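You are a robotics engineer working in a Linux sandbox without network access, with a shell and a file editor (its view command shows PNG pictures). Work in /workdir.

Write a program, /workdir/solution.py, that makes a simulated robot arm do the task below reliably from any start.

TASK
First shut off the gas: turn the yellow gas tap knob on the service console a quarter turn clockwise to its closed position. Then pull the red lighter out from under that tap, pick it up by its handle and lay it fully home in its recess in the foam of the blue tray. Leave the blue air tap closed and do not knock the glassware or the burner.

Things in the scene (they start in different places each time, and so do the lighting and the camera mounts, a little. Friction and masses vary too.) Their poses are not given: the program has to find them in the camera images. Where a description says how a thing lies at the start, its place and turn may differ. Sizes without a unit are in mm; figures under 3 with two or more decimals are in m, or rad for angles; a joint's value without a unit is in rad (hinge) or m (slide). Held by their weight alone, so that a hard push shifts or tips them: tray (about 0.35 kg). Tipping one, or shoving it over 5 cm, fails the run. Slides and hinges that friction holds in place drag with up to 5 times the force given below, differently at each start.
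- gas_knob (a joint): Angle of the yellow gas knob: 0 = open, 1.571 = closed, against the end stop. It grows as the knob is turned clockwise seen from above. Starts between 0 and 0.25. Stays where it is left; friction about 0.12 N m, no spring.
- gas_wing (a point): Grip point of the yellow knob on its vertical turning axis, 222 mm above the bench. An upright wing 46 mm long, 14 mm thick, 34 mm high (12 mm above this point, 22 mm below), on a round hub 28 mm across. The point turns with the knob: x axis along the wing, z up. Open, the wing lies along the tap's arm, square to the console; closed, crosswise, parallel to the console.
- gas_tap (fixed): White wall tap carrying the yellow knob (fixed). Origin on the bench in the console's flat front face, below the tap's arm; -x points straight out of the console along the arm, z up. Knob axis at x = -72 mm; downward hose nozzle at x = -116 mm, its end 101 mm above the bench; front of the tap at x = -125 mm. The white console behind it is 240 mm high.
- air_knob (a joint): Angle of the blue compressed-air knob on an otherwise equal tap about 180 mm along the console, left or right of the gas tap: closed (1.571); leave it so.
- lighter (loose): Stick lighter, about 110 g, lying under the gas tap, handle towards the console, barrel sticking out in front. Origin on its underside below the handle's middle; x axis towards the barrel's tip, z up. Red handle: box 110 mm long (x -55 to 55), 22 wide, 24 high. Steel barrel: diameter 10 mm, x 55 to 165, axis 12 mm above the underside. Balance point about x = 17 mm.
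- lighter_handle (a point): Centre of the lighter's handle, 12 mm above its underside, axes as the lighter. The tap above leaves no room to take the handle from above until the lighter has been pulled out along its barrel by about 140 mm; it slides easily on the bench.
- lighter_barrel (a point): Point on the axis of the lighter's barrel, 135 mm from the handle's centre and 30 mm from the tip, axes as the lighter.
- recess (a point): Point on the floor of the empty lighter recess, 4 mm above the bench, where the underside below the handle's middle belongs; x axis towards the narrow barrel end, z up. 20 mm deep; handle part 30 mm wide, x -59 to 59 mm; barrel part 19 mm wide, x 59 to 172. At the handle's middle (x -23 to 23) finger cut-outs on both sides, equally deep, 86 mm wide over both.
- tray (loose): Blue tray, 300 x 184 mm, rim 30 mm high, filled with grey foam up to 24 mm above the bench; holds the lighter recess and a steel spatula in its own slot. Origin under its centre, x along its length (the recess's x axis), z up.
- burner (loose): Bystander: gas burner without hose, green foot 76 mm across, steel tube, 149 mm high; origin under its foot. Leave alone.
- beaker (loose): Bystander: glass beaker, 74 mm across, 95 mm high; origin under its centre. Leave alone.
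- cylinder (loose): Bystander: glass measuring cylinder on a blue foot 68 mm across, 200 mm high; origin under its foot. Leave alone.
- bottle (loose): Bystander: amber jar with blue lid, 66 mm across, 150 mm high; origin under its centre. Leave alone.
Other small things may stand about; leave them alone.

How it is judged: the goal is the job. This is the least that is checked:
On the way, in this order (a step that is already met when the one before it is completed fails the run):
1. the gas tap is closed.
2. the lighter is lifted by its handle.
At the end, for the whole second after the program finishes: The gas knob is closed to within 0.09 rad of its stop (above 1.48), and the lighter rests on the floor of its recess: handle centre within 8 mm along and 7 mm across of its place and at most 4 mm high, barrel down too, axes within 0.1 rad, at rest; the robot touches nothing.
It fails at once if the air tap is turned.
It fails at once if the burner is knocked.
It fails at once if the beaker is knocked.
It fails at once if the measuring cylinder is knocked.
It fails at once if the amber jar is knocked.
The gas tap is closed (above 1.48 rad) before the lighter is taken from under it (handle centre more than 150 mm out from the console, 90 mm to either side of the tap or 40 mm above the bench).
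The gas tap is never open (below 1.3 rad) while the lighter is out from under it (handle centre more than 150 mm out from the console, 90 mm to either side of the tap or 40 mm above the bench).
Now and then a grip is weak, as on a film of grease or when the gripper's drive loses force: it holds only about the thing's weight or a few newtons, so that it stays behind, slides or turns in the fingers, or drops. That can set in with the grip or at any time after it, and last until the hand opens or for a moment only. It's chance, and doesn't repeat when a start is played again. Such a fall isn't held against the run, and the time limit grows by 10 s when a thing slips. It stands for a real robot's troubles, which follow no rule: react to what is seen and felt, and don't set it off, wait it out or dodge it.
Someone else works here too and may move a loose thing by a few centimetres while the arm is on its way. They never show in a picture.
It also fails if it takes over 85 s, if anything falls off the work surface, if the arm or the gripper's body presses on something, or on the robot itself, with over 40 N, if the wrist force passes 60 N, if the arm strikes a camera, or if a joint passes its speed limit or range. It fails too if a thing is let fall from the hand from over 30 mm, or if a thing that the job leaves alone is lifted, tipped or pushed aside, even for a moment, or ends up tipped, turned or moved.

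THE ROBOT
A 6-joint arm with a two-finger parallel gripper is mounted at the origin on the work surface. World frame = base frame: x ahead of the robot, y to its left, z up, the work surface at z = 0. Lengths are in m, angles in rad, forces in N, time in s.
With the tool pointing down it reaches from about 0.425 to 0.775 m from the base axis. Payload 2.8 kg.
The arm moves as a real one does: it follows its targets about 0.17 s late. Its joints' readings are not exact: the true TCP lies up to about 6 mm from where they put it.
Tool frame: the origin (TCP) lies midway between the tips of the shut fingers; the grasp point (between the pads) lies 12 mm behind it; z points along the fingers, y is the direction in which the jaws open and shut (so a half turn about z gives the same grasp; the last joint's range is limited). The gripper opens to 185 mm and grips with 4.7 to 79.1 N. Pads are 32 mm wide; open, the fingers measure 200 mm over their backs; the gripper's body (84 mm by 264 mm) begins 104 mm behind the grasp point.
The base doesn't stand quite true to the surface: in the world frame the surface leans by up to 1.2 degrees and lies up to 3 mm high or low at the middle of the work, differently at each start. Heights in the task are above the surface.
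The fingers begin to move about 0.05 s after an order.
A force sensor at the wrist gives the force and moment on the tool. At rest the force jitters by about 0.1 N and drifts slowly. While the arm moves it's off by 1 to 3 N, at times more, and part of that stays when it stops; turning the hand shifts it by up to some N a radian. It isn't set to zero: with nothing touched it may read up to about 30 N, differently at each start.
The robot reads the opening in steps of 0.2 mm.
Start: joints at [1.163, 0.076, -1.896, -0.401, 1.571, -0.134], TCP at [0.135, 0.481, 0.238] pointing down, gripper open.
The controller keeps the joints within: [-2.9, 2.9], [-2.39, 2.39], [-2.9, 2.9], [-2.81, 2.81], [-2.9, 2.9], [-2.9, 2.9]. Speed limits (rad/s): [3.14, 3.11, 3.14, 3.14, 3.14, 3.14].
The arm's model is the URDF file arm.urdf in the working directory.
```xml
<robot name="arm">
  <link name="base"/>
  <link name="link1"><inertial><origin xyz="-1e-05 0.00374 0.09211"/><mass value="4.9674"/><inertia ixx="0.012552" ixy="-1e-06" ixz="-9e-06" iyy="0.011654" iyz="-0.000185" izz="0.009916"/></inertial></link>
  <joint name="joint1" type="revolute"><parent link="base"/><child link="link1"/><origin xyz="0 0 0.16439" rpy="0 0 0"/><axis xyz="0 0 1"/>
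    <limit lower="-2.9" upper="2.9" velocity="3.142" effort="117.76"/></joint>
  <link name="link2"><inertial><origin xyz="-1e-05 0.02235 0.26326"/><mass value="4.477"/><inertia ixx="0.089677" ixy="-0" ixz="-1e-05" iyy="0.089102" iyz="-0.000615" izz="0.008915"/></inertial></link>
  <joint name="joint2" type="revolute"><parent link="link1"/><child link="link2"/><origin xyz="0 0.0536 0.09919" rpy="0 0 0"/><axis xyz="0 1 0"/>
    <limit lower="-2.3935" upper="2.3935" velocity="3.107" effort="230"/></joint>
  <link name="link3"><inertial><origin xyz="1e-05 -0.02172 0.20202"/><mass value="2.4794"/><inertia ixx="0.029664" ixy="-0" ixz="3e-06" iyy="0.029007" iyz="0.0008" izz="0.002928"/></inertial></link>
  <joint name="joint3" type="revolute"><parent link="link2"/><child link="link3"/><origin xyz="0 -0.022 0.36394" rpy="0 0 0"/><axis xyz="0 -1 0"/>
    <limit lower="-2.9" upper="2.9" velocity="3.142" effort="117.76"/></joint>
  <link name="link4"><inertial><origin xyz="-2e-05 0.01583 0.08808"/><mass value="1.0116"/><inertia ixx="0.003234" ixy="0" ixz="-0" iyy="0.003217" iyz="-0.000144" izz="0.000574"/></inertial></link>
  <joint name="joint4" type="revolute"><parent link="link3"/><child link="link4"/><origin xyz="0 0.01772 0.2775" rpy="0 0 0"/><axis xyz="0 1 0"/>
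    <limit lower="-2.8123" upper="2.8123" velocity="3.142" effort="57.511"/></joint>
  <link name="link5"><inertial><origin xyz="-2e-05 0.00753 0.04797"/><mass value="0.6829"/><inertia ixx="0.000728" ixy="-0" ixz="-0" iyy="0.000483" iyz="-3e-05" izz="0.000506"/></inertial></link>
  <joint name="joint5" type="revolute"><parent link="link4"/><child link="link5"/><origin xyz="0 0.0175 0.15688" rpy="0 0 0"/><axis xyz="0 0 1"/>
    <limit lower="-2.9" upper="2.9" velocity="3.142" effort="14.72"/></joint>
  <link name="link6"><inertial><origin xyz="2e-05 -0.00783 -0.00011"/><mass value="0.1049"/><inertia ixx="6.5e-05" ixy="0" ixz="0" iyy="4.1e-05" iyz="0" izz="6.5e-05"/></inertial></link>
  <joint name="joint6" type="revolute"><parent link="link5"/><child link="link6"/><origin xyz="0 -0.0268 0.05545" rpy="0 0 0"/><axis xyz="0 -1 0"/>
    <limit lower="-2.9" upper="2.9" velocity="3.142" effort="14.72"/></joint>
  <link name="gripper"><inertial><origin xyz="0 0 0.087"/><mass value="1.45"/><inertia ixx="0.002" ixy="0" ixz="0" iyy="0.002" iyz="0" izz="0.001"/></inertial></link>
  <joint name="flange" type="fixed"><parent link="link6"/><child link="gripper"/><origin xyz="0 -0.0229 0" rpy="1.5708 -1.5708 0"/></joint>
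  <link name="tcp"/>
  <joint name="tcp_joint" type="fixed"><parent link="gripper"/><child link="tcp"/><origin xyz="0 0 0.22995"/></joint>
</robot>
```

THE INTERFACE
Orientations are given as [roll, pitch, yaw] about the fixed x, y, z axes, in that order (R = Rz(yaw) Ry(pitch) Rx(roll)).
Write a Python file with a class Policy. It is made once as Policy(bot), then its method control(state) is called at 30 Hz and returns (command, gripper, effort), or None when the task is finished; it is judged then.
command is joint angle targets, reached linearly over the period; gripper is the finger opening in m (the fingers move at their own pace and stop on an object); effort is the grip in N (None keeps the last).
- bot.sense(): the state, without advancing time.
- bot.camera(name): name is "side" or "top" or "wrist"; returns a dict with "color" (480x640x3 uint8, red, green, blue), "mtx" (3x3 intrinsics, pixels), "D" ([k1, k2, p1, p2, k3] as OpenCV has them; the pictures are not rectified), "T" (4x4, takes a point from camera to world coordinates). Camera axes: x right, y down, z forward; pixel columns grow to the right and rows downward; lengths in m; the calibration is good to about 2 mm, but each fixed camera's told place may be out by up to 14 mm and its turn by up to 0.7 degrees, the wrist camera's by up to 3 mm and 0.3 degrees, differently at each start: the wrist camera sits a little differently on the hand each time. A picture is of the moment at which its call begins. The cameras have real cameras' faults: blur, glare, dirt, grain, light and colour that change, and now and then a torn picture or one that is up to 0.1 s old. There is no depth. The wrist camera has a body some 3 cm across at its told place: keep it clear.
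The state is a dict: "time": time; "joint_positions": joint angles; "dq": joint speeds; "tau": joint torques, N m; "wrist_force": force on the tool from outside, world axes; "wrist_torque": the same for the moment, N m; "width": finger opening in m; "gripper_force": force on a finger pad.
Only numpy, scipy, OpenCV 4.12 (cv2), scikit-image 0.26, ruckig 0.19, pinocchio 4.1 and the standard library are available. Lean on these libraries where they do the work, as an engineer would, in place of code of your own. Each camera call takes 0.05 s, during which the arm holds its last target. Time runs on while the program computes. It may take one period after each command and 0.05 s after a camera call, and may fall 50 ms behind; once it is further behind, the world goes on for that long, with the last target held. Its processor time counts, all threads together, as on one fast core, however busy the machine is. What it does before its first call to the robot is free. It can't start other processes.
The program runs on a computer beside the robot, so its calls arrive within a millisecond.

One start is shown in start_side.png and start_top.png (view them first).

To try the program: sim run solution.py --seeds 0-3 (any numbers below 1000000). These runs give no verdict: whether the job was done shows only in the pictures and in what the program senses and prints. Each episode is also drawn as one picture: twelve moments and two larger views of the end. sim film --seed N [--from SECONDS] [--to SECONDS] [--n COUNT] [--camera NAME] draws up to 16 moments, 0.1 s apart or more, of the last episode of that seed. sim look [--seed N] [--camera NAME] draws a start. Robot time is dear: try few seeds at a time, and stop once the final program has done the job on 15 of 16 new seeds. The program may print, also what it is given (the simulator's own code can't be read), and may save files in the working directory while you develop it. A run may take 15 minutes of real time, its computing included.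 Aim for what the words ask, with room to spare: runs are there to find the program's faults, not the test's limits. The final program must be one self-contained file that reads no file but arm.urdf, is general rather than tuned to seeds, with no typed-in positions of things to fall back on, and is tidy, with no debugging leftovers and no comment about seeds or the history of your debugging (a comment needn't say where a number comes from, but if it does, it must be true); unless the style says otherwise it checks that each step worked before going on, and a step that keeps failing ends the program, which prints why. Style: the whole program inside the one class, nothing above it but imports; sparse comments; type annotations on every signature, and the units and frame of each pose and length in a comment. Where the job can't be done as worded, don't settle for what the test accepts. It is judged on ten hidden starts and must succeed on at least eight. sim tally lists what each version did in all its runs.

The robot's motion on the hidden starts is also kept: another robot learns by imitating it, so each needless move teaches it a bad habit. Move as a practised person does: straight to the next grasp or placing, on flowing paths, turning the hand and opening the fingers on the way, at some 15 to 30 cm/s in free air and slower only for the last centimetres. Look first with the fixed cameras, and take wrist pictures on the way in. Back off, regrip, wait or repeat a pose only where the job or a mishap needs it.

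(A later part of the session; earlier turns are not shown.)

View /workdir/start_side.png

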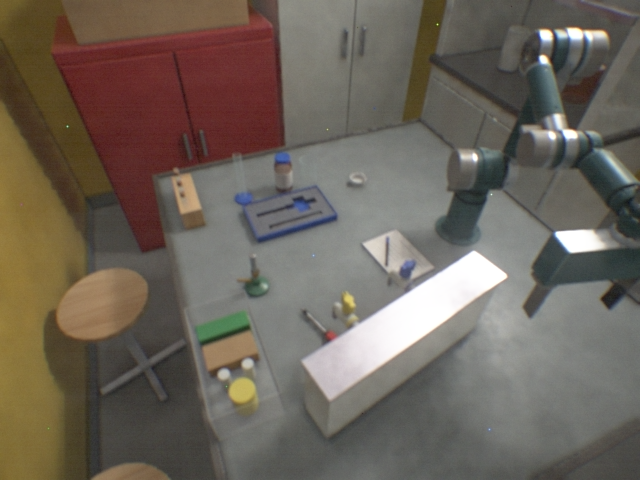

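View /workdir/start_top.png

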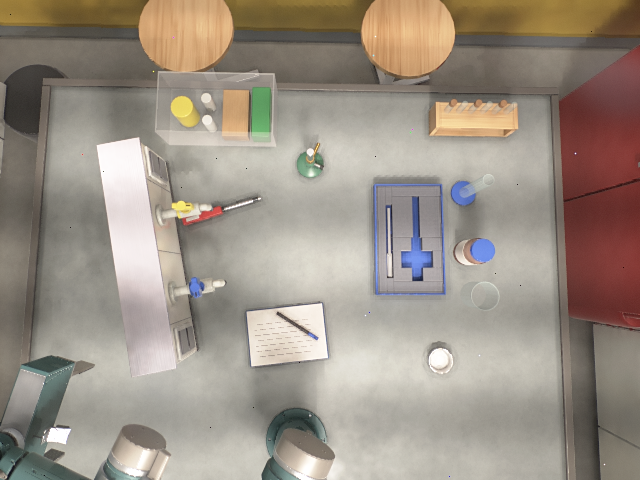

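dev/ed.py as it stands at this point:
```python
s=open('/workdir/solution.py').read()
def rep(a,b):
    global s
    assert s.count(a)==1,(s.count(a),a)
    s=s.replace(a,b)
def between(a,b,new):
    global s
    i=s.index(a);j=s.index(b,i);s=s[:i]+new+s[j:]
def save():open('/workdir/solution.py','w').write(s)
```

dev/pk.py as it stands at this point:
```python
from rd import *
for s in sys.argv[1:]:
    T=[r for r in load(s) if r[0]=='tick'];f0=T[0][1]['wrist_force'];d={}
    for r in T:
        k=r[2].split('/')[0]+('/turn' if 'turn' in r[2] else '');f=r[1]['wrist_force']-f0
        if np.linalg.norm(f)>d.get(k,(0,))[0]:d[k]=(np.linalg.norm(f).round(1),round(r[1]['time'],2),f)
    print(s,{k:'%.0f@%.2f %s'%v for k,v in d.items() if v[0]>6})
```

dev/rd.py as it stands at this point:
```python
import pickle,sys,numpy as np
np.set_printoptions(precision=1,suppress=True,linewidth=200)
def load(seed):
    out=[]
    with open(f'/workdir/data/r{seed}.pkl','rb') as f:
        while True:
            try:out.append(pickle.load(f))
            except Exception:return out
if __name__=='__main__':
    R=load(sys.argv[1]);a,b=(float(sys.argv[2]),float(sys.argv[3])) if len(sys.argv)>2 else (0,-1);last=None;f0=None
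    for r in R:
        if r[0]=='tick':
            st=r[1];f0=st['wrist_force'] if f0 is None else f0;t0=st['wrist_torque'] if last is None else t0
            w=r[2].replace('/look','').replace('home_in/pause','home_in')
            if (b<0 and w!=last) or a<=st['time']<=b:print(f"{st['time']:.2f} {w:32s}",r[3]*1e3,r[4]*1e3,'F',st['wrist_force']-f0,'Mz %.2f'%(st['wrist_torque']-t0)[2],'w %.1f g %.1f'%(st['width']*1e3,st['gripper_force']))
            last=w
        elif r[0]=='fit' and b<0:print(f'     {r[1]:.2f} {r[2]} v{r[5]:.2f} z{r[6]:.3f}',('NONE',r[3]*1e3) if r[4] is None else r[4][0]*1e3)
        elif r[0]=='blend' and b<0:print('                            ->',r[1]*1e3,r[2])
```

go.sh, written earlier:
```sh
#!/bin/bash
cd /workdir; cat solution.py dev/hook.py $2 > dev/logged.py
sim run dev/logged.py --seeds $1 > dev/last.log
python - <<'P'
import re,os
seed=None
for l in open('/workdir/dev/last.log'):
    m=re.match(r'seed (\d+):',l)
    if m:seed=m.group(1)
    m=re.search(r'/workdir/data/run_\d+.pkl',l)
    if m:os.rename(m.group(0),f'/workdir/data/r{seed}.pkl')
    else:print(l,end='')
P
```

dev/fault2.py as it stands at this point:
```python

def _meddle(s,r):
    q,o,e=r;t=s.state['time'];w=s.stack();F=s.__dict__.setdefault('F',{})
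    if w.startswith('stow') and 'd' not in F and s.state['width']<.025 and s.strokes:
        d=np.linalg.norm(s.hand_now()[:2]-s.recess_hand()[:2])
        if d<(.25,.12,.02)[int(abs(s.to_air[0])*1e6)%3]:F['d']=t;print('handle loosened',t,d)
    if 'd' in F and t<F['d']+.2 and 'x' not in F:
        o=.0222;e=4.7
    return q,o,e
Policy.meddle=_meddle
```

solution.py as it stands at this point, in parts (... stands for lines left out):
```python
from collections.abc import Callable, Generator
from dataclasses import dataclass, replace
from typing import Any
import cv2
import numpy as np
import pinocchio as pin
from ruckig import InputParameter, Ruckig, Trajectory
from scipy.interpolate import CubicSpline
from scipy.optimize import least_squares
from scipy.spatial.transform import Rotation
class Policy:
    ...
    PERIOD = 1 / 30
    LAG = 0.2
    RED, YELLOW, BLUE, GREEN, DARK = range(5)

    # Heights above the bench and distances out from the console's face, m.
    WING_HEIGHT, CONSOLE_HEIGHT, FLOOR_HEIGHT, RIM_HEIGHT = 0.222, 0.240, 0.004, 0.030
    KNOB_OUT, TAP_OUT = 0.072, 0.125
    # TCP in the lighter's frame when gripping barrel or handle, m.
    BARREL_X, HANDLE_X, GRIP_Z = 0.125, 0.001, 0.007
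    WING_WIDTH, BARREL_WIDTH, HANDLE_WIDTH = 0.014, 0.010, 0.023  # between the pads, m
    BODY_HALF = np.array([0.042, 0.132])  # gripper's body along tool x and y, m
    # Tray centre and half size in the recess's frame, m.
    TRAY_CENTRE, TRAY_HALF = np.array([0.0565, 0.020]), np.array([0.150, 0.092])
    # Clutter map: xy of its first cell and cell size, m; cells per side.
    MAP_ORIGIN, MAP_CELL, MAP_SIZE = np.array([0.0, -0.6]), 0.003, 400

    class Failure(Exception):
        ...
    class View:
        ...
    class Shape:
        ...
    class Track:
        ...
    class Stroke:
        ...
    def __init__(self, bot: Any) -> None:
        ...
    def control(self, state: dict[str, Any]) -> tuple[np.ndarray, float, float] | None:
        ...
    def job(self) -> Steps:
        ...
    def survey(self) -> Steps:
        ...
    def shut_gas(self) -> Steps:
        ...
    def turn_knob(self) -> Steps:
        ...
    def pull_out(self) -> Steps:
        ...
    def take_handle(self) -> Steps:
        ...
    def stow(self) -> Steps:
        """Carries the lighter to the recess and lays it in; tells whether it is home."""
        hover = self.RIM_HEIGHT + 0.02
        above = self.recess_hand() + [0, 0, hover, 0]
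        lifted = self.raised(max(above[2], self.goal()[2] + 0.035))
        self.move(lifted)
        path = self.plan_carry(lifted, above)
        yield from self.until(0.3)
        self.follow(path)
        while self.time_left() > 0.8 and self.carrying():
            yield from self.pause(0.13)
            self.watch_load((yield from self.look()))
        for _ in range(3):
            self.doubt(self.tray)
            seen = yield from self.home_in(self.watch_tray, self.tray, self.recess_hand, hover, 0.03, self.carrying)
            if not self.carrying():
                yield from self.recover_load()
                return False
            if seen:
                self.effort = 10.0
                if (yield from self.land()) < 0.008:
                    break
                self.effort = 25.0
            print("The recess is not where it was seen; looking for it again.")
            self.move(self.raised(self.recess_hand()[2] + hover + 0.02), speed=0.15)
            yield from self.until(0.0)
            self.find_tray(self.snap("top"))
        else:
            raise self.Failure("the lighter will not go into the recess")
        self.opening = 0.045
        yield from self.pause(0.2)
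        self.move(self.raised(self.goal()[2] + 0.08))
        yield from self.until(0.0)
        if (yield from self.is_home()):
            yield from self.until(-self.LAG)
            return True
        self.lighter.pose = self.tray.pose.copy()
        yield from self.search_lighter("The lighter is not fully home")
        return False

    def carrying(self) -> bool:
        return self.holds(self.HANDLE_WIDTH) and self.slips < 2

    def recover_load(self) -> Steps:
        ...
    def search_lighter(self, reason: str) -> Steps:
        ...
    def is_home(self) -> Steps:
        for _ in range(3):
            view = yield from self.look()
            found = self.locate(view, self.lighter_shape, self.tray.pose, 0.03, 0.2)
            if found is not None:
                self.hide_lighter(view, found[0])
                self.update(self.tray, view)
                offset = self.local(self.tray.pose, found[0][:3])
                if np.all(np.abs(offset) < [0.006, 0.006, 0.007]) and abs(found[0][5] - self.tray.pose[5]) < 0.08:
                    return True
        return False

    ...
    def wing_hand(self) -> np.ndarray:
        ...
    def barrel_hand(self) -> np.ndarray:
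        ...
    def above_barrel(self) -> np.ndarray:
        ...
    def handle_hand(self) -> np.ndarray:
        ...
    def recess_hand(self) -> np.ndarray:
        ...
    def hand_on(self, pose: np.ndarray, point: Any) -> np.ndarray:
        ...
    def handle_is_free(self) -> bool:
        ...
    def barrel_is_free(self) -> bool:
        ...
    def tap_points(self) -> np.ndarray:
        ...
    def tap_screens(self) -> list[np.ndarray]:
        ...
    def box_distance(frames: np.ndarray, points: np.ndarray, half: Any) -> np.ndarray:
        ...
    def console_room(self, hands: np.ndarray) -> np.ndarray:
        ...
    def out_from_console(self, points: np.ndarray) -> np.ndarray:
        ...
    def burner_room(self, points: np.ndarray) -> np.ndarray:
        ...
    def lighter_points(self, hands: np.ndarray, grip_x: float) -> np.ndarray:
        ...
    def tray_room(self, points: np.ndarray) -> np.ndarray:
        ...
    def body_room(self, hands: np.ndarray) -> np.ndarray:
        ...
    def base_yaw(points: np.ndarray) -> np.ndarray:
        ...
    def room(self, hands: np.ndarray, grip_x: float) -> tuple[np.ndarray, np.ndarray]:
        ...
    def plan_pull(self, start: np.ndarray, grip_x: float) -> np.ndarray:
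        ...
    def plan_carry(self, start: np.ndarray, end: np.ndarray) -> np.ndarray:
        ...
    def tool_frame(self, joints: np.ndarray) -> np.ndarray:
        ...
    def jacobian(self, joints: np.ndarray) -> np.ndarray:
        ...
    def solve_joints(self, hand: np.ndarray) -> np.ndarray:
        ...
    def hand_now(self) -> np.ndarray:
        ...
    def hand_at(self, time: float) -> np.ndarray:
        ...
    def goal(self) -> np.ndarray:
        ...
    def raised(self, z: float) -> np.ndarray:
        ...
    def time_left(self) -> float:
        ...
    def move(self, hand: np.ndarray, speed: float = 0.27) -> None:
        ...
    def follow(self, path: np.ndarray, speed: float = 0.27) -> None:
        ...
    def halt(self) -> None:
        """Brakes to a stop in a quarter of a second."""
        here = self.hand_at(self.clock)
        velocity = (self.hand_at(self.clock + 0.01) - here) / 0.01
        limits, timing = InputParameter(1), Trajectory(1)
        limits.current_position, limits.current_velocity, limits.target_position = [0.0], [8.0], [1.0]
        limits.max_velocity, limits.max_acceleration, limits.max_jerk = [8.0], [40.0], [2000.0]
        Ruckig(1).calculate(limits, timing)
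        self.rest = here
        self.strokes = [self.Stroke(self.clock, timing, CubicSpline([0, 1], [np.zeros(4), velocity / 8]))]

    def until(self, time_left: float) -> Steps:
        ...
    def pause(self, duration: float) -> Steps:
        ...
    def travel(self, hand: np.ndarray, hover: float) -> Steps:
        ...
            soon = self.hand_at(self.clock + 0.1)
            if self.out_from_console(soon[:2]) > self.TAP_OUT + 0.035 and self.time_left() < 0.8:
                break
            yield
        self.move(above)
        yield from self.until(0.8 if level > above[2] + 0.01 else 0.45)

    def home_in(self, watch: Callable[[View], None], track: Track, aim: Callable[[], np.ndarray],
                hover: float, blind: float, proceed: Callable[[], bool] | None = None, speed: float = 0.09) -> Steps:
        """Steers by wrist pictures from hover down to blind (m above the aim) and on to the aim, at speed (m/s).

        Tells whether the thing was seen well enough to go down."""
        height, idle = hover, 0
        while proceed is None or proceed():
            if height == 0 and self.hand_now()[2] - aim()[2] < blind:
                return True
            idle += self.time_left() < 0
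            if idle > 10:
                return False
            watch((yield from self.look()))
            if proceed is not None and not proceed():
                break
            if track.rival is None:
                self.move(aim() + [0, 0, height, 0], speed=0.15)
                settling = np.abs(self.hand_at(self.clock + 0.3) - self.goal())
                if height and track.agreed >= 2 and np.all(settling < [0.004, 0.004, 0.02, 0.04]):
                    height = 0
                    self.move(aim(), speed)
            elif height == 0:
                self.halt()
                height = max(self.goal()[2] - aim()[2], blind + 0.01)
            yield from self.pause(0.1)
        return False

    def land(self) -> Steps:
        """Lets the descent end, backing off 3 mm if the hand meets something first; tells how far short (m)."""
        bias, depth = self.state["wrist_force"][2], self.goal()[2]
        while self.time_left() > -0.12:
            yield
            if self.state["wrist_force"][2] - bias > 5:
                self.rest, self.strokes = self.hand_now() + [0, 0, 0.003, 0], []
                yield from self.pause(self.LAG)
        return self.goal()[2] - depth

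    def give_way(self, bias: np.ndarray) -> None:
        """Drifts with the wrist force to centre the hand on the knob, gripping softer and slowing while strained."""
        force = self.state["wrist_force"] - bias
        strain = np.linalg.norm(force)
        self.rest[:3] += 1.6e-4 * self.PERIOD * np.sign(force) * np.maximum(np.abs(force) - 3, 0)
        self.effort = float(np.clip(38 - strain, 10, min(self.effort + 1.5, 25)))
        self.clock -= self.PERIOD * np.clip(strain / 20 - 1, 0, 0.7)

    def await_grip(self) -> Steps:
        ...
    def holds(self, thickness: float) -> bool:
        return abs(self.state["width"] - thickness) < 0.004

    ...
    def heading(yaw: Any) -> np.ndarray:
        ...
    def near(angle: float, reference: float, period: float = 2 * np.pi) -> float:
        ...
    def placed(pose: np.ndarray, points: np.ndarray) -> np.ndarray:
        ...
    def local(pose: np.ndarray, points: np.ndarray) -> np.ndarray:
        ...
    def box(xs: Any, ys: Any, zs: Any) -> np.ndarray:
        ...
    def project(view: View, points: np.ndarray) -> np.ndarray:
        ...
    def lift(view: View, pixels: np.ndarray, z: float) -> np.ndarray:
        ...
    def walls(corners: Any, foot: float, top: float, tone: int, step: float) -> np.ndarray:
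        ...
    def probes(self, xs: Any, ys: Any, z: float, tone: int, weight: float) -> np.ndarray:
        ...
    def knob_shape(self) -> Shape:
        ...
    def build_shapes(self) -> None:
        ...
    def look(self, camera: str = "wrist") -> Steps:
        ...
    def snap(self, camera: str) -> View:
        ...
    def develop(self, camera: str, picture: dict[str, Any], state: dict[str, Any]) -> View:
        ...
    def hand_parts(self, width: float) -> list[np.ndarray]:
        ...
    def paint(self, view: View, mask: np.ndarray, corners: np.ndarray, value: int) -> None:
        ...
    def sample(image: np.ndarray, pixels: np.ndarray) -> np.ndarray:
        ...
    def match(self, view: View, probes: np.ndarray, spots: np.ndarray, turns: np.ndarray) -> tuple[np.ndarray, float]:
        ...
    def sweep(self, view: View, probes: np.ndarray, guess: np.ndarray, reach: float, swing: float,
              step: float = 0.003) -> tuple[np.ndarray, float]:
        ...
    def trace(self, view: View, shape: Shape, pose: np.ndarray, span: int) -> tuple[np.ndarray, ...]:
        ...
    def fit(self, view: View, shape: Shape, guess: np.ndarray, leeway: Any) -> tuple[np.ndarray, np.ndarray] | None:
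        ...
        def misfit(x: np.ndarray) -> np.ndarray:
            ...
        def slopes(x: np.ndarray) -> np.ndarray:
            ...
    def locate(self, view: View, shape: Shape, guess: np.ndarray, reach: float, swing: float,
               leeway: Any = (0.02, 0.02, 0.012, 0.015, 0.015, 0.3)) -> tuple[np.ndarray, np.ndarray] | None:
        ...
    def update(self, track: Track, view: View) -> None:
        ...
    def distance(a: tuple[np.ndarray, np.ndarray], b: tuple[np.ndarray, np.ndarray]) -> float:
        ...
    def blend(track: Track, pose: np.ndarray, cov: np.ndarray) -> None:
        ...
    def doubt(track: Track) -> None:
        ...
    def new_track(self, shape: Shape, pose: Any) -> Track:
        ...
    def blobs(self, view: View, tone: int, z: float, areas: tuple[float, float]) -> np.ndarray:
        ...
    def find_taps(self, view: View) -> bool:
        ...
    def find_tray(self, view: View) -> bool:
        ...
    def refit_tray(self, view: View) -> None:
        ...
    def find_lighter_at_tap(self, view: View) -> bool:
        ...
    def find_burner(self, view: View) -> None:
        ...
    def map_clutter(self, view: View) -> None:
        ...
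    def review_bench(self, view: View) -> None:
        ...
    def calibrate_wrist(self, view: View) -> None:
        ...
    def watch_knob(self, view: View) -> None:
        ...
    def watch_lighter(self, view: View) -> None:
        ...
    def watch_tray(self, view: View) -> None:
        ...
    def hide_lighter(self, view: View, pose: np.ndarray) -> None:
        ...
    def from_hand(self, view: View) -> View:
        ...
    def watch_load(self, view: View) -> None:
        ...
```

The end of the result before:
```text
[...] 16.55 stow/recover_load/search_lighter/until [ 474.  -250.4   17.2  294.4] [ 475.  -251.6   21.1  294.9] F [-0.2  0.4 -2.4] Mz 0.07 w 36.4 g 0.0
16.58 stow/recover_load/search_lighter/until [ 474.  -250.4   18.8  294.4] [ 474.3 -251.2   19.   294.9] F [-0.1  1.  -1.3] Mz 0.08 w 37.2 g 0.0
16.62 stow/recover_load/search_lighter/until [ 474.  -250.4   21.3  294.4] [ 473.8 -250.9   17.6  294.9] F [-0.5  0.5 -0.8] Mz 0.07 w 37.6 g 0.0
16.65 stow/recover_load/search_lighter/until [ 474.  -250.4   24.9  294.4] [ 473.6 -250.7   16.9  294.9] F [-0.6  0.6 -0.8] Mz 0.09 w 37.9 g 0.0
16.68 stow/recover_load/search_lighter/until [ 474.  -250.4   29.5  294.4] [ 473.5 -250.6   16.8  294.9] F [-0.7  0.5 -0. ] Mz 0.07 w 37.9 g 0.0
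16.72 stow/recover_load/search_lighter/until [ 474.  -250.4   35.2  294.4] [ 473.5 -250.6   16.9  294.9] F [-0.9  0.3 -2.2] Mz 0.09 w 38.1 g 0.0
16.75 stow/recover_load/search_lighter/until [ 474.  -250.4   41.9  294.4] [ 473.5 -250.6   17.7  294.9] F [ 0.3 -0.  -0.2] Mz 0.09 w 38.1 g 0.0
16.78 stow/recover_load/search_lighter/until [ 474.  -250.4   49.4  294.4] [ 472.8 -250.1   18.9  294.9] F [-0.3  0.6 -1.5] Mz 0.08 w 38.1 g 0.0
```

```bash
cd /workdir && cat > /tmp/e4.py <<'E'
import sys;sys.path.insert(0,'dev')
from ed import *
between('''    def home_in(''','''    def give_way''','''    def home_in(self, watch: Callable[[View], None], track: Track, aim: Callable[[], np.ndarray], hover: float,
                blind: float, proceed: Callable[[], bool] = lambda: True, speed: float = 0.09) -> Steps:
        """Steers by wrist pictures from hover down to blind (m above the aim) and on to the aim, at speed (m/s).

        Tells whether the thing was seen well enough to go down."""
        height, idle = hover, 0
        while idle < 10:
            idle += self.time_left() < 0
            watch((yield from self.look()))
            if not proceed():
                break
            if track.rival is None:
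                self.move(aim() + [0, 0, height, 0], speed=0.15)
                settling = np.abs(self.hand_at(self.clock + 0.3) - self.goal())
                if height and track.agreed >= 2 and np.all(settling < [0.004, 0.004, 0.02, 0.04]):
                    height = 0
                    self.move(aim(), speed)
            elif height == 0:
                self.halt()
                height = max(self.goal()[2] - aim()[2], blind + 0.01)
            for _ in range(3):
                yield
                if not proceed():
                    return False
                if height == 0 and self.hand_now()[2] - aim()[2] < blind:
                    return True
        return False

    def land(self, proceed: Callable[[], bool] = lambda: True) -> Steps:
        """Lets the descent end, backing off 3 mm if the hand meets something first; tells how far short (m)."""
        bias, depth = self.state["wrist_force"][2], self.goal()[2]
        while self.time_left() > -0.12 and proceed():
            yield
            if self.state["wrist_force"][2] - bias > 5:
                self.rest, self.strokes = self.hand_now() + [0, 0, 0.003, 0], []
                yield from self.pause(self.LAG)
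        return self.goal()[2] - depth

''')
rep('''        """Brakes to a stop in a quarter of a second."""
        here = self.hand_at(self.clock)
        velocity = (self.hand_at(self.clock + 0.01) - here) / 0.01
''','''        """Brakes to a stop in a quarter of a second; a descent ends at once, where the hand is."""
        here = self.hand_at(self.clock)
        velocity = (self.hand_at(self.clock + 0.01) - here) / 0.01
        here[2], velocity[2] = max(here[2], self.hand_now()[2]), max(velocity[2], 0.0)
''')
between('''            if not self.carrying():
                yield from self.recover_load()''','''            print("The recess is not where''','''            self.effort = 10.0 if seen else self.effort
            landed = seen and (yield from self.land(self.carrying)) < 0.008
            if not self.carrying():
                yield from self.recover_load()
                return self.lies_in_recess(self.lighter.pose) and (yield from self.is_home())
            if landed:
                break
            self.effort = 25.0
''')
rep('''                offset = self.local(self.tray.pose, found[0][:3])
                if np.all(np.abs(offset) < [0.006, 0.006, 0.007]) and abs(found[0][5] - self.tray.pose[5]) < 0.08:
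                    return True
        return False
''','''                if self.lies_in_recess(found[0]):
                    return True
        return False

    def lies_in_recess(self, pose: np.ndarray) -> bool:
        handle, tip = self.local(self.tray.pose, self.placed(pose, self.box((0, 0.165), [0], [0])))
        return bool(np.all(np.abs(handle) < [0.006, 0.006, 0.007]) and tip[0] > 0 and abs(tip[1]) < 0.008)
''')
rep('''        while self.time_left() > 0.8 and self.carrying():
            yield from self.pause(0.13)
            self.watch_load((yield from self.look()))
''','''        while self.time_left() > 0.8 and self.carrying():
            yield from self.pause(0.1)
            self.watch_load((yield from self.look()))
''')
rep('''        return self.holds(self.HANDLE_WIDTH) and self.slips < 2''','''        return self.holds(self.HANDLE_WIDTH) and self.slips < 2''')
rep('''0.014, 0.010, 0.023  #''','''0.014, 0.010, 0.024  #''')
save()
E
python /tmp/e4.py; sed -n '/def stow/,/def recover_load/p' solution.py
```

```text
    def stow(self) -> Steps:
        """Carries the lighter to the recess and lays it in; tells whether it is home."""
        hover = self.RIM_HEIGHT + 0.02
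        above = self.recess_hand() + [0, 0, hover, 0]
        lifted = self.raised(max(above[2], self.goal()[2] + 0.035))
        self.move(lifted)
        path = self.plan_carry(lifted, above)
        yield from self.until(0.3)
        self.follow(path)
        while self.time_left() > 0.8 and self.carrying():
            yield from self.pause(0.1)
            self.watch_load((yield from self.look()))
        for _ in range(3):
            self.doubt(self.tray)
            seen = yield from self.home_in(self.watch_tray, self.tray, self.recess_hand, hover, 0.03, self.carrying)
            self.effort = 10.0 if seen else self.effort
            landed = seen and (yield from self.land(self.carrying)) < 0.008
            if not self.carrying():
                yield from self.recover_load()
                return self.lies_in_recess(self.lighter.pose) and (yield from self.is_home())
            if landed:
                break
            self.effort = 25.0
            print("The recess is not where it was seen; looking for it again.")
            self.move(self.raised(self.recess_hand()[2] + hover + 0.02), speed=0.15)
            yield from self.until(0.0)
            self.find_tray(self.snap("top"))
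        else:
            raise self.Failure("the lighter will not go into the recess")
        self.opening = 0.045
        yield from self.pause(0.2)
        self.move(self.raised(self.goal()[2] + 0.08))
        yield from self.until(0.0)
        if (yield from self.is_home()):
            yield from self.until(-self.LAG)
            return True
        self.lighter.pose = self.tray.pose.copy()
        yield from self.search_lighter("The lighter is not fully home")
        return False

    def carrying(self) -> bool:
        return self.holds(self.HANDLE_WIDTH) and self.slips < 2

    def recover_load(self) -> Steps:
```

```bash
cd /workdir && cat > /tmp/e5.py <<'E'
import sys;sys.path.insert(0,'dev')
from ed import *
rep('''0.014, 0.010, 0.024  #''','''0.014, 0.010, 0.022  #''')
rep('''return abs(self.state["width"] - thickness) < 0.004''','''return -0.002 < self.state["width"] - thickness < 0.005''')
rep("        while idle < 10:\n","        while idle < 10 and proceed():\n")
between('''        for _ in range(3):
            self.doubt(self.tray)''','''            print("The recess is not where''','''        for last_try in (False, False, True):
            self.doubt(self.tray)
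            seen = yield from self.home_in(self.watch_tray, self.tray, self.recess_hand, hover, 0.03, self.carrying)
            self.effort = 10.0 if seen else 25.0
            landed = seen and ((yield from self.land(self.carrying)) < 0.008 or last_try)
            if not self.carrying():
                yield from self.recover_load()
                return self.lies_in_recess(self.lighter.pose) and (yield from self.is_home())
            if landed:
                break
            self.effort = 25.0
''')
rep('''"the lighter will not go into the recess"''','''"the wrist camera does not show the recess"''')
save()
E
python /tmp/e5.py; sed -i 's/d<(.25,.12,.02)\[int(abs(s.to_air\[0\])\*1e6)%3\]/d<.02/' dev/fault2.py; dev/go.sh 34-37 dev/fault2.py; python dev/pk.py 34 35 36 37
```

```text
seed 34: ran (19.21 s, 0.16 s of it while the program computed)
  peaks (forces smoothed over 0.04 s; joint_speed as a share of its limit): {'wrist_N': 22.31, 'joint_speed': 0.45}
  printed:
    handle loosened 16.225 0.015503170699159973
    The lighter fell; looking for it again.
    Done: the gas is off and the lighter is home.
seed 35: ran (31.02 s)
  peaks (forces smoothed over 0.04 s; joint_speed as a share of its limit): {'wrist_N': 14.96, 'joint_speed': 0.68}; upsets: ['tray was moved 22 mm at 10.9 s']
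  printed:
    handle loosened 16.1667 0.014323818734547314
    The recess is not where it was seen; looking for it again.
    The recess is not where it was seen; looking for it again.
    Done: the gas is off and the lighter is home.
seed 36: ran (28.44 s, 0.06 s of it while the program computed)
  peaks (forces smoothed over 0.04 s; joint_speed as a share of its limit): {'wrist_N': 17.38, 'joint_speed': 0.58}
  printed:
    handle loosened 15.9083 0.014546585095260202
    The lighter fell; looking for it again.
    The handle is not in the fingers; looking for it again.
    Done: the gas is off and the lighter is home.
seed 37: ran (18.46 s, 0.06 s of it while the program computed)
  peaks (forces smoothed over 0.04 s; joint_speed as a share of its limit): {'wrist_N': 27.24, 'joint_speed': 0.55}
  printed:
    handle loosened 15.5583 0.01615322237682048
    The lighter fell; looking for it again.
    Done: the gas is off and the lighter is home.
4 run
34 {'shut_gas': '14@6.04 [  3.4 -11.4   7.3]', 'shut_gas/turn': '17@5.78 [ -1.8 -13.8   9.6]', 'stow': '35@16.61 [-1.8  3.1 34.9]'}
35 {'shut_gas/turn': '8@4.62 [-6.3  0.4  5.3]', 'stow': '17@16.42 [-4.6  0.5 16.4]'}
36 {'shut_gas': '9@5.41 [ 5.2 -6.1  3.4]', 'shut_gas/turn': '14@5.11 [ -3.3 -11.6   7.8]', 'take_handle': '21@20.24 [-2.8  7.1 19.5]'}
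37 {'shut_gas': '19@5.54 [  3.1 -16.8   9. ]', 'shut_gas/turn': '31@3.51 [-21.8 -10.2  18.9]', 'pull_out': '6@10.46 [3.  3.7 3.8]'}
```

```bash
cd /workdir && python dev/rd.py 35 | cut -c1-170 | grep -v "^          " | awk '$1>15.9' ; python dev/rd.py 36 | cut -c1-170 | grep -v "^          " | awk '$1>15.8 && $1<24'; ls -t pics | head -4
```

```text
     16.08 load v0.18 z0.057 [-1.3 -0.2 -7.3  0.2 10.3 11.3]
     16.08 tray v0.18 z0.057 [ 576.8 -239.7    0.1    3.9   -7.1  124.2]
     16.27 load v0.09 z0.044 [-1.1 -0.1 -7.2  0.2  8.1  5.1]
     16.27 tray v0.09 z0.044 [ 576.9 -240.9   -2.3    3.3  -22.5  131.9]
16.35 stow/land                        [ 577.6 -239.7   19.9  129.1] [ 576.5 -234.6   36.8  124.3] F [-0.3  0.1 -0.6] Mz -0.11 w 22.1 g 0.0
16.42 stow/land/pause                  [ 577.4 -236.2   34.7  127.9] [ 577.4 -236.2   31.7  127.9] F [-4.6  0.5 16.4] Mz -0.12 w 22.6 g 10.8
16.62 stow/until                       [ 577.4 -236.2   34.8  127.9] [ 577.9 -237.4   29.4  128.7] F [-0.3  0.4 -1.2] Mz -0.12 w 24.5 g 9.3
     17.35 tray v0.04 z0.075 ('NONE', array([ 572.1, -418.9,    4. ,    0. ,   -0. , 2194.1]))
     17.35 tray v0.04 z0.075 ('NONE', array([ 572.1, -418.9,    4. ,    0. ,   -0. , 2194.1]))
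17.35 stow/home_in                     [ 577.4 -236.2   78.   127.9] [ 578.2 -236.5   75.2  128. ] F [-0.8  0.1 -0.2] Mz -0.13 w 24.0 g 23.5
     17.43 load v0.01 z0.077 [-1.6 -1.  -7.2  0.7 32.8 11.2]
     17.43 tray v0.01 z0.077 ('NONE', array([ 593.1, -418.9,    4. ,    0. ,   -0. , 1744.1]))
     17.43 tray v0.01 z0.077 ('NONE', array([ 572.1, -418.9,    4. ,    0. ,   -0. , 2194.1]))
     17.62 load v0.00 z0.077 [-1.  -0.8 -7.2  0.6 37.1 13.7]
     17.62 tray v0.00 z0.077 ('NONE', array([ 593.1, -418.9,    4. ,    0. ,   -0. , 1744.1]))
     17.62 tray v0.00 z0.077 ('NONE', array([ 572.1, -418.9,    4. ,    0. ,   -0. , 2194.1]))
     17.80 load v0.02 z0.078 [  1.1  -1.   -7.1   0.6 -58.3   4. ]
     17.98 load v0.06 z0.081 [-1.3 -0.9 -7.4  0.6 43.5 12.7]
     18.17 load v0.07 z0.080 [-1.4 -0.7 -7.3  0.7 45.6 12.3]
     18.35 load v0.06 z0.078 [-1.5 -0.5 -7.3  0.4 40.4 17.6]
     18.53 load v0.06 z0.078 [-1.1 -0.3 -7.2  0.5 49.5 12.2]
     18.72 load v0.06 z0.077 [-1.2 -0.4 -7.4  0.4 45.8 17.4]
     18.90 load v0.06 z0.076 [-1.2 -0.6 -7.4  0.6 43.  20.5]
     19.08 load v0.06 z0.075 [-1.2 -1.  -7.8  0.8 39.4 34. ]
     19.27 load v0.07 z0.074 [-0.6 -0.9 -7.6  0.7 47.  27.7]
     19.45 load v0.07 z0.073 [-0.8 -0.9 -7.7  0.7 45.8 32.2]
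     19.63 load v0.07 z0.072 [-0.7  0.2 -7.2  0.4 52.   5.8]
     19.82 load v0.07 z0.071 [-0.7  0.1 -7.1  0.4 53.4  5.4]
     20.00 load v0.06 z0.070 [-1.2 -0.2 -7.3  0.5 40.9 14.8]
     20.18 load v0.06 z0.069 [-0.5 -0.1 -7.2  0.6 60.6  7.6]
     20.37 load v0.06 z0.068 [-0.6  0.2 -7.1  0.4 61.   8.2]
     20.55 load v0.04 z0.067 [-0.7 -0.  -7.1  0.5 56.4  6.9]
     20.73 load v0.02 z0.065 [-0.6  0.2 -7.1  0.4 59.5  3.9]
     20.92 load v0.01 z0.064 [-0.5  0.  -7.1  0.4 59.6  5.1]
     21.10 load v0.00 z0.063 [-1.2  0.2 -7.   0.4 43.8  1.7]
     21.28 load v0.00 z0.063 [-0.7  0.2 -7.   0.3 57.2 -0.1]
     21.47 load v0.00 z0.063 [-0.7  0.3 -7.1  0.5 59.5  1.5]
     21.65 load v0.00 z0.063 [-0.8  0.  -7.1  0.5 55.2  5.7]
     21.83 load v0.00 z0.063 [-0.6  0.1 -7.1  0.4 59.8  7.8]
     22.02 load v0.00 z0.063 [-0.9  0.2 -7.1  0.4 52.3  4.8]
     22.20 load v0.00 z0.063 [-0.3  0.2 -7.1  0.4 64.7  5.3]
     22.38 load v0.00 z0.063 [-0.8 -0.  -7.2  0.5 54.3  8.9]
     22.57 load v0.00 z0.063 [-0.9  0.4 -7.   0.4 53.7 -3.6]
     22.75 load v0.00 z0.063 [-0.7  0.2 -7.   0.5 60.7  3.8]
     22.93 load v0.00 z0.063 [-0.6 -0.1 -7.2  0.5 59.1 14.4]
     23.12 load v0.00 z0.063 [-0.8  0.1 -7.   0.3 54.3  3.7]
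     23.30 load v0.00 z0.063 [-1.   0.1 -7.   0.5 50.1  3.5]
     23.48 load v0.00 z0.063 [-0.8  0.1 -7.   0.5 56.9  6.3]
     23.67 load v0.00 z0.063 [-0.8  0.2 -7.   0.4 54.   4.5]
     23.85 load v0.00 z0.063 [-0.9  0.3 -7.   0.3 49.2  2.2]
24.00 stow/until                       [ 571.7 -418.1   63.  2194.1] [ 571.7 -418.4   63.1 2123.9] F [ 0.2  0.4 -1.1] Mz 0.08 w 24.0 g 23.5
     24.57 tray v0.06 z0.079 [ 577.1 -245.     4.    -0.    -0.   126.5]
24.57 stow/home_in                     [ 571.7 -418.    83.  2194.1] [ 571.6 -418.3   79.4 2123.9] F [0.4 0.1 0.2] Mz 0.05 w 24.0 g 23.5
     24.65 load v0.01 z0.082 [-0.8 -0.2 -7.2  0.6 53.6 11. ]
     24.65 tray v0.01 z0.082 [ 579.  -242.6    1.1    0.7    7.2  125.5]
     24.83 load v0.00 z0.082 [-0.7  0.1 -7.   0.5 57.7  8.1]
     24.83 tray v0.00 z0.082 [ 578.5 -242.5    0.9    7.3   19.7  127.6]
     25.02 load v0.02 z0.084 [-0.7 -0.2 -7.2  0.6 53.8 14.4]
     25.02 tray v0.02 z0.084 [ 578.7 -242.6    0.4    5.1   16.9  129. ]
     25.20 load v0.06 z0.082 [-0.7  0.1 -7.   0.5 57.8  5.1]
     25.20 tray v0.06 z0.082 [ 578.4 -242.9    1.4   -1.1   21.7  128.8]
     25.38 load v0.06 z0.081 [-0.7  0.1 -7.2  0.4 55.   9.6]
     25.38 tray v0.06 z0.081 [ 578.9 -242.4    0.8    8.8    1.8  122.5]
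     25.57 load v0.06 z0.079 [-0.8 -0.  -7.1  0.5 52.2  8.6]
     25.57 tray v0.06 z0.079 [ 578.2 -242.4    0.9    9.5   19.   125.5]
     25.75 load v0.06 z0.078 [-0.2 -0.1 -7.3  0.6 67.4 12.8]
     25.75 tray v0.06 z0.078 [ 577.  -241.5    0.2  -15.2    8.3  101.4]
     25.93 load v0.06 z0.076 [  1.1  -0.4  -7.4   0.5 -14.9  15.6]
     25.93 tray v0.06 z0.076 [ 577.7 -242.1   -0.7    9.    14.3  121.5]
     26.12 load v0.07 z0.074 [-0.7 -0.9 -7.7  0.8 44.7 27.9]
     26.12 tray v0.07 z0.074 [ 577.5 -242.3   -0.2    7.1   19.1  123.8]
     26.30 load v0.06 z0.073 [-0.9 -0.7 -7.6  0.7 50.6 21.9]
     26.30 tray v0.06 z0.073 [ 577.6 -242.1    0.5   13.8   18.9  123.6]
     26.48 load v0.06 z0.071 [-0.8 -0.8 -7.5  0.5 52.5 29.5]
     26.48 tray v0.06 z0.071 [ 577.1 -241.4   -0.6   23.6   13.3  120.9]
     26.67 load v0.06 z0.069 [-1.  -0.7 -7.5  0.5 39.2 26.4]
     26.67 tray v0.06 z0.069 [ 579.3 -239.8   -0.2    0.9    0.7  108.4]
     26.85 load v0.07 z0.068 [-1.3 -0.8 -7.5  0.5 36.4 23.4]
     26.85 tray v0.07 z0.068 [ 576.3 -241.    -0.3   27.     5.6  122.2]
     27.03 load v0.07 z0.066 [-1.3 -0.4 -7.3  0.5 35.4 12.1]
     27.03 tray v0.07 z0.066 [ 577.2 -241.1    0.2   20.1    2.5  125.1]
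     27.22 load v0.06 z0.065 [-1.5 -0.6 -7.2  0.3 39.4 12. ]
     27.22 tray v0.06 z0.065 [ 576.9 -240.9    0.    19.9   -3.2  124.2]
     27.40 load v0.06 z0.063 [-1.6 -0.6 -7.2  0.5 36.4 14.8]
     27.40 tray v0.06 z0.063 [ 576.9 -240.4   -0.4   26.9    1.1  124.7]
     27.58 load v0.06 z0.062 [-1.3 -0.7 -7.3  0.6 36.6 15.4]
     27.58 tray v0.06 z0.062 [ 576.5 -240.2   -0.3   18.1   -6.5  123.2]
     27.77 load v0.04 z0.059 [-1.5 -1.  -7.3  0.4 38.9 16.3]
     27.77 tray v0.04 z0.059 [ 576.7 -240.1   -0.2   18.4   -3.2  123.8]
     27.95 load v0.10 z0.050 [-1.2 -1.1 -7.2  0.6 40.  15.7]
     27.95 tray v0.10 z0.050 ('NONE', array([ 570.8, -240.3,    0.1,   11.9,    8.3,   74.2]))
     27.95 tray v0.10 z0.050 [ 576.4 -239.6   -1.2   22.2   -8.4  121.5]
28.07 stow/land                        [ 578.2 -239.3   18.2  123.7] [ 578.8 -241.1   37.   127. ] F [-1.1  0.6 -2. ] Mz -0.14 w 24.0 g 23.5
28.37 stow/land/pause                  [ 577.8 -239.3   15.7  122.9] [ 577.8 -239.3   12.7  122.9] F [-1.3  1.2  4.4] Mz -0.13 w 24.4 g 9.0
28.57 stow/pause                       [ 577.8 -239.3   15.7  122.9] [ 578.2 -239.2   12.2  123.2] F [-0.8  0.4 -1.3] Mz -0.13 w 23.7 g 9.7
28.77 stow/until                       [ 577.8 -239.3   15.8  122.9] [ 578.1 -239.2   15.1  123.2] F [-0.8  0.3  0.1] Mz -0.13 w 41.6 g 0.0
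29.53 stow/is_home                     [ 577.8 -239.3   95.7  122.9] [ 576.5 -238.3   89.6  123.2] F [-0.4  0.1  1.4] Mz -0.13 w 45.1 g 0.0
     29.57 lighter v0.05 z0.092 [ 575.4 -237.5    1.4    7.3   -3.4  125.9]
     29.57 tray v0.05 z0.092 [ 576.3 -239.4   -0.2   20.1   -3.4  122.6]
29.57 stow/until                       [ 577.8 -239.3   95.7  122.9] [ 576.6 -238.4   91.6  123.2] F [-0.5  0.1  1. ] Mz -0.12 w 45.1 g 0.0
     15.82 load v0.17 z0.063 [-1.3 -0.  -7.2  0.1  5.1  3.2]
     15.82 tray v0.17 z0.063 ('NONE', array([ 470.1, -256.8,    6.7,   -6.8,    5.6,  346.3]))
     15.82 tray v0.17 z0.063 [ 473.4 -250.7    7.1   -4.7    4.8  292.3]
     16.01 load v0.05 z0.062 [  1.7  -0.1  -6.8   0.2 -87.3  -5.5]
     16.01 tray v0.05 z0.062 [ 473.5 -251.1    7.4    9.4   10.7  293.5]
     16.19 load v0.07 z0.051 [ -3.6  -1.   -6.7   0.6 229.7   4.9]
     16.19 tray v0.07 z0.051 [ 474.8 -252.2    5.1    8.1   -2.5  302.9]
16.19 stow/recover_load/until          [ 473.1 -251.1   51.5  294.4] [ 473.8 -247.6   51.2  296.1] F [-0.8 -0.2  0.7] Mz 0.09 w 21.4 g 0.0
16.71 stow/recover_load/search_lighter/pause [ 472.6 -251.3   92.9  294.3] [ 471.4 -250.1   75.1  294.7] F [ 0.1  0.7 -0.6] Mz 0.08 w 0.5 g 0.0
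16.91 stow/recover_load/search_lighter/until [ 472.6 -251.3   95.3  294.3] [ 472.3 -250.8   91.2  294.8] F [-0.8 -0.   0.7] Mz 0.07 w 17.6 g 0.0
17.51 stow/recover_load/search_lighter [ 472.6 -251.3  120.   294.3] [ 473.4 -252.   119.8  294.1] F [-0.6  0.1  1.2] Mz 0.08 w 54.8 g 0.0
     17.54 lighter v0.01 z0.120 [ 480.1 -252.1   22.6   -4.4 -196.6  276.1]
17.54 take_handle/home_in              [ 472.9 -251.3  119.8  293.7] [ 473.2 -251.9  120.1  294.1] F [-0.9  0.1  0.3] Mz 0.07 w 54.8 g 0.0
     17.62 lighter v0.01 z0.120 [ 480.2 -252.1   23.2   -3.9 -195.   275.8]
     17.81 lighter v0.03 z0.120 [ 480.2 -252.1   23.    -5.2 -197.1  273.8]
     17.99 lighter v0.13 z0.105 [ 480.7 -252.4   23.2    0.6 -181.7  270.2]
     18.18 lighter v0.10 z0.080 [ 480.9 -252.4   18.6   -0.8 -184.5  263.2]
     18.36 lighter v0.03 z0.068 [ 480.3 -252.5   18.9    2.3 -174.1  267.3]
     18.54 lighter v0.03 z0.062 [ 480.2 -252.8   19.7    3.1 -167.1  267.5]
     18.73 lighter v0.03 z0.056 [ 480.  -252.7   19.2    5.4 -161.3  270.2]
     18.91 lighter v0.03 z0.051 [ 479.9 -252.9   18.5    2.9 -164.4  269.6]
19.06 take_handle/land                 [ 480.3 -252.8   41.4  268.4] [ 480.5 -252.6   46.6  267.8] F [-0.1 -0.3 -0.2] Mz 0.10 w 55.0 g 0.0
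19.99 take_handle                      [ 480.3 -252.9   27.4  268.6] [ 480.4 -252.6   27.5  269.1] F [-0.6  0.2 -0. ] Mz 0.08 w 45.1 g 0.0
     20.02 tray v0.00 z0.027 ('NONE', array([ 528. , -311.6,    6.6,   -1.7,    5.2,  299.2]))
     20.02 tray v0.00 z0.027 [ 467.3 -253.2    6.6   -1.8    5.2  294.3]
20.02 take_handle/await_grip           [ 480.3 -252.9   27.4  268.6] [ 480.5 -252.6   27.5  269.1] F [-0.6  0.3  0.2] Mz 0.08 w 45.1 g 0.0
20.44 take_handle/search_lighter/pause [ 480.3 -252.9   28.5  268.6] [ 481.7 -253.1   28.5  269.2] F [-0.6  0.2 14.6] Mz 0.07 w 0.5 g 7.3
20.64 take_handle/search_lighter/until [ 480.3 -252.9   28.6  268.6] [ 481.6 -253.    28.4  269.2] F [-1.5  1.4  9.8] Mz 0.08 w 17.6 g 4.8
21.54 take_handle/search_lighter       [ 480.3 -252.9  120.   268.6] [ 479.5 -251.6  115.9  269.2] F [-0.7  0.3  0.7] Mz 0.07 w 54.8 g 0.0
     21.57 lighter v0.01 z0.116 [ 474.1 -259.     0.4   -3.8  -30.9  309. ]
21.57 take_handle/home_in              [ 480.1 -253.   119.8  269.7] [ 479.5 -251.5  116.5  269.2] F [-0.7  0.2  0.5] Mz 0.07 w 54.8 g 0.0
     21.66 lighter v0.01 z0.117 [ 473.9 -259.    -0.    -4.7  -29.4  309.4]
     21.84 lighter v0.04 z0.118 [ 473.9 -259.    -0.3   -6.2  -30.5  308.5]
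     22.02 lighter v0.16 z0.106 [ 474.  -259.     0.1   -5.6  -28.   307.7]
     22.21 lighter v0.17 z0.070 [ 473.9 -259.3    0.5   -5.2  -24.3  309.3]
     22.39 lighter v0.06 z0.048 [ 474.1 -259.6   -1.2  -11.6  -39.5  310.4]
     22.57 lighter v0.03 z0.041 [ 473.8 -259.5    0.4   -7.2  -25.8  309.5]
     22.76 lighter v0.03 z0.035 [ 473.8 -259.6    0.2   -8.4  -27.5  311.9]
     22.94 lighter v0.02 z0.030 [ 473.8 -259.7    0.7   -6.8  -22.8  313.5]
23.06 take_handle/land                 [ 474.5 -259.2   21.8  310.9] [ 474.7 -259.2   26.7  310. ] F [-0.5  0.4 -0.6] Mz 0.06 w 55.0 g 0.0
film_54_37.png
film_54_36.png
film_54_35.png
film_54_34.png
```

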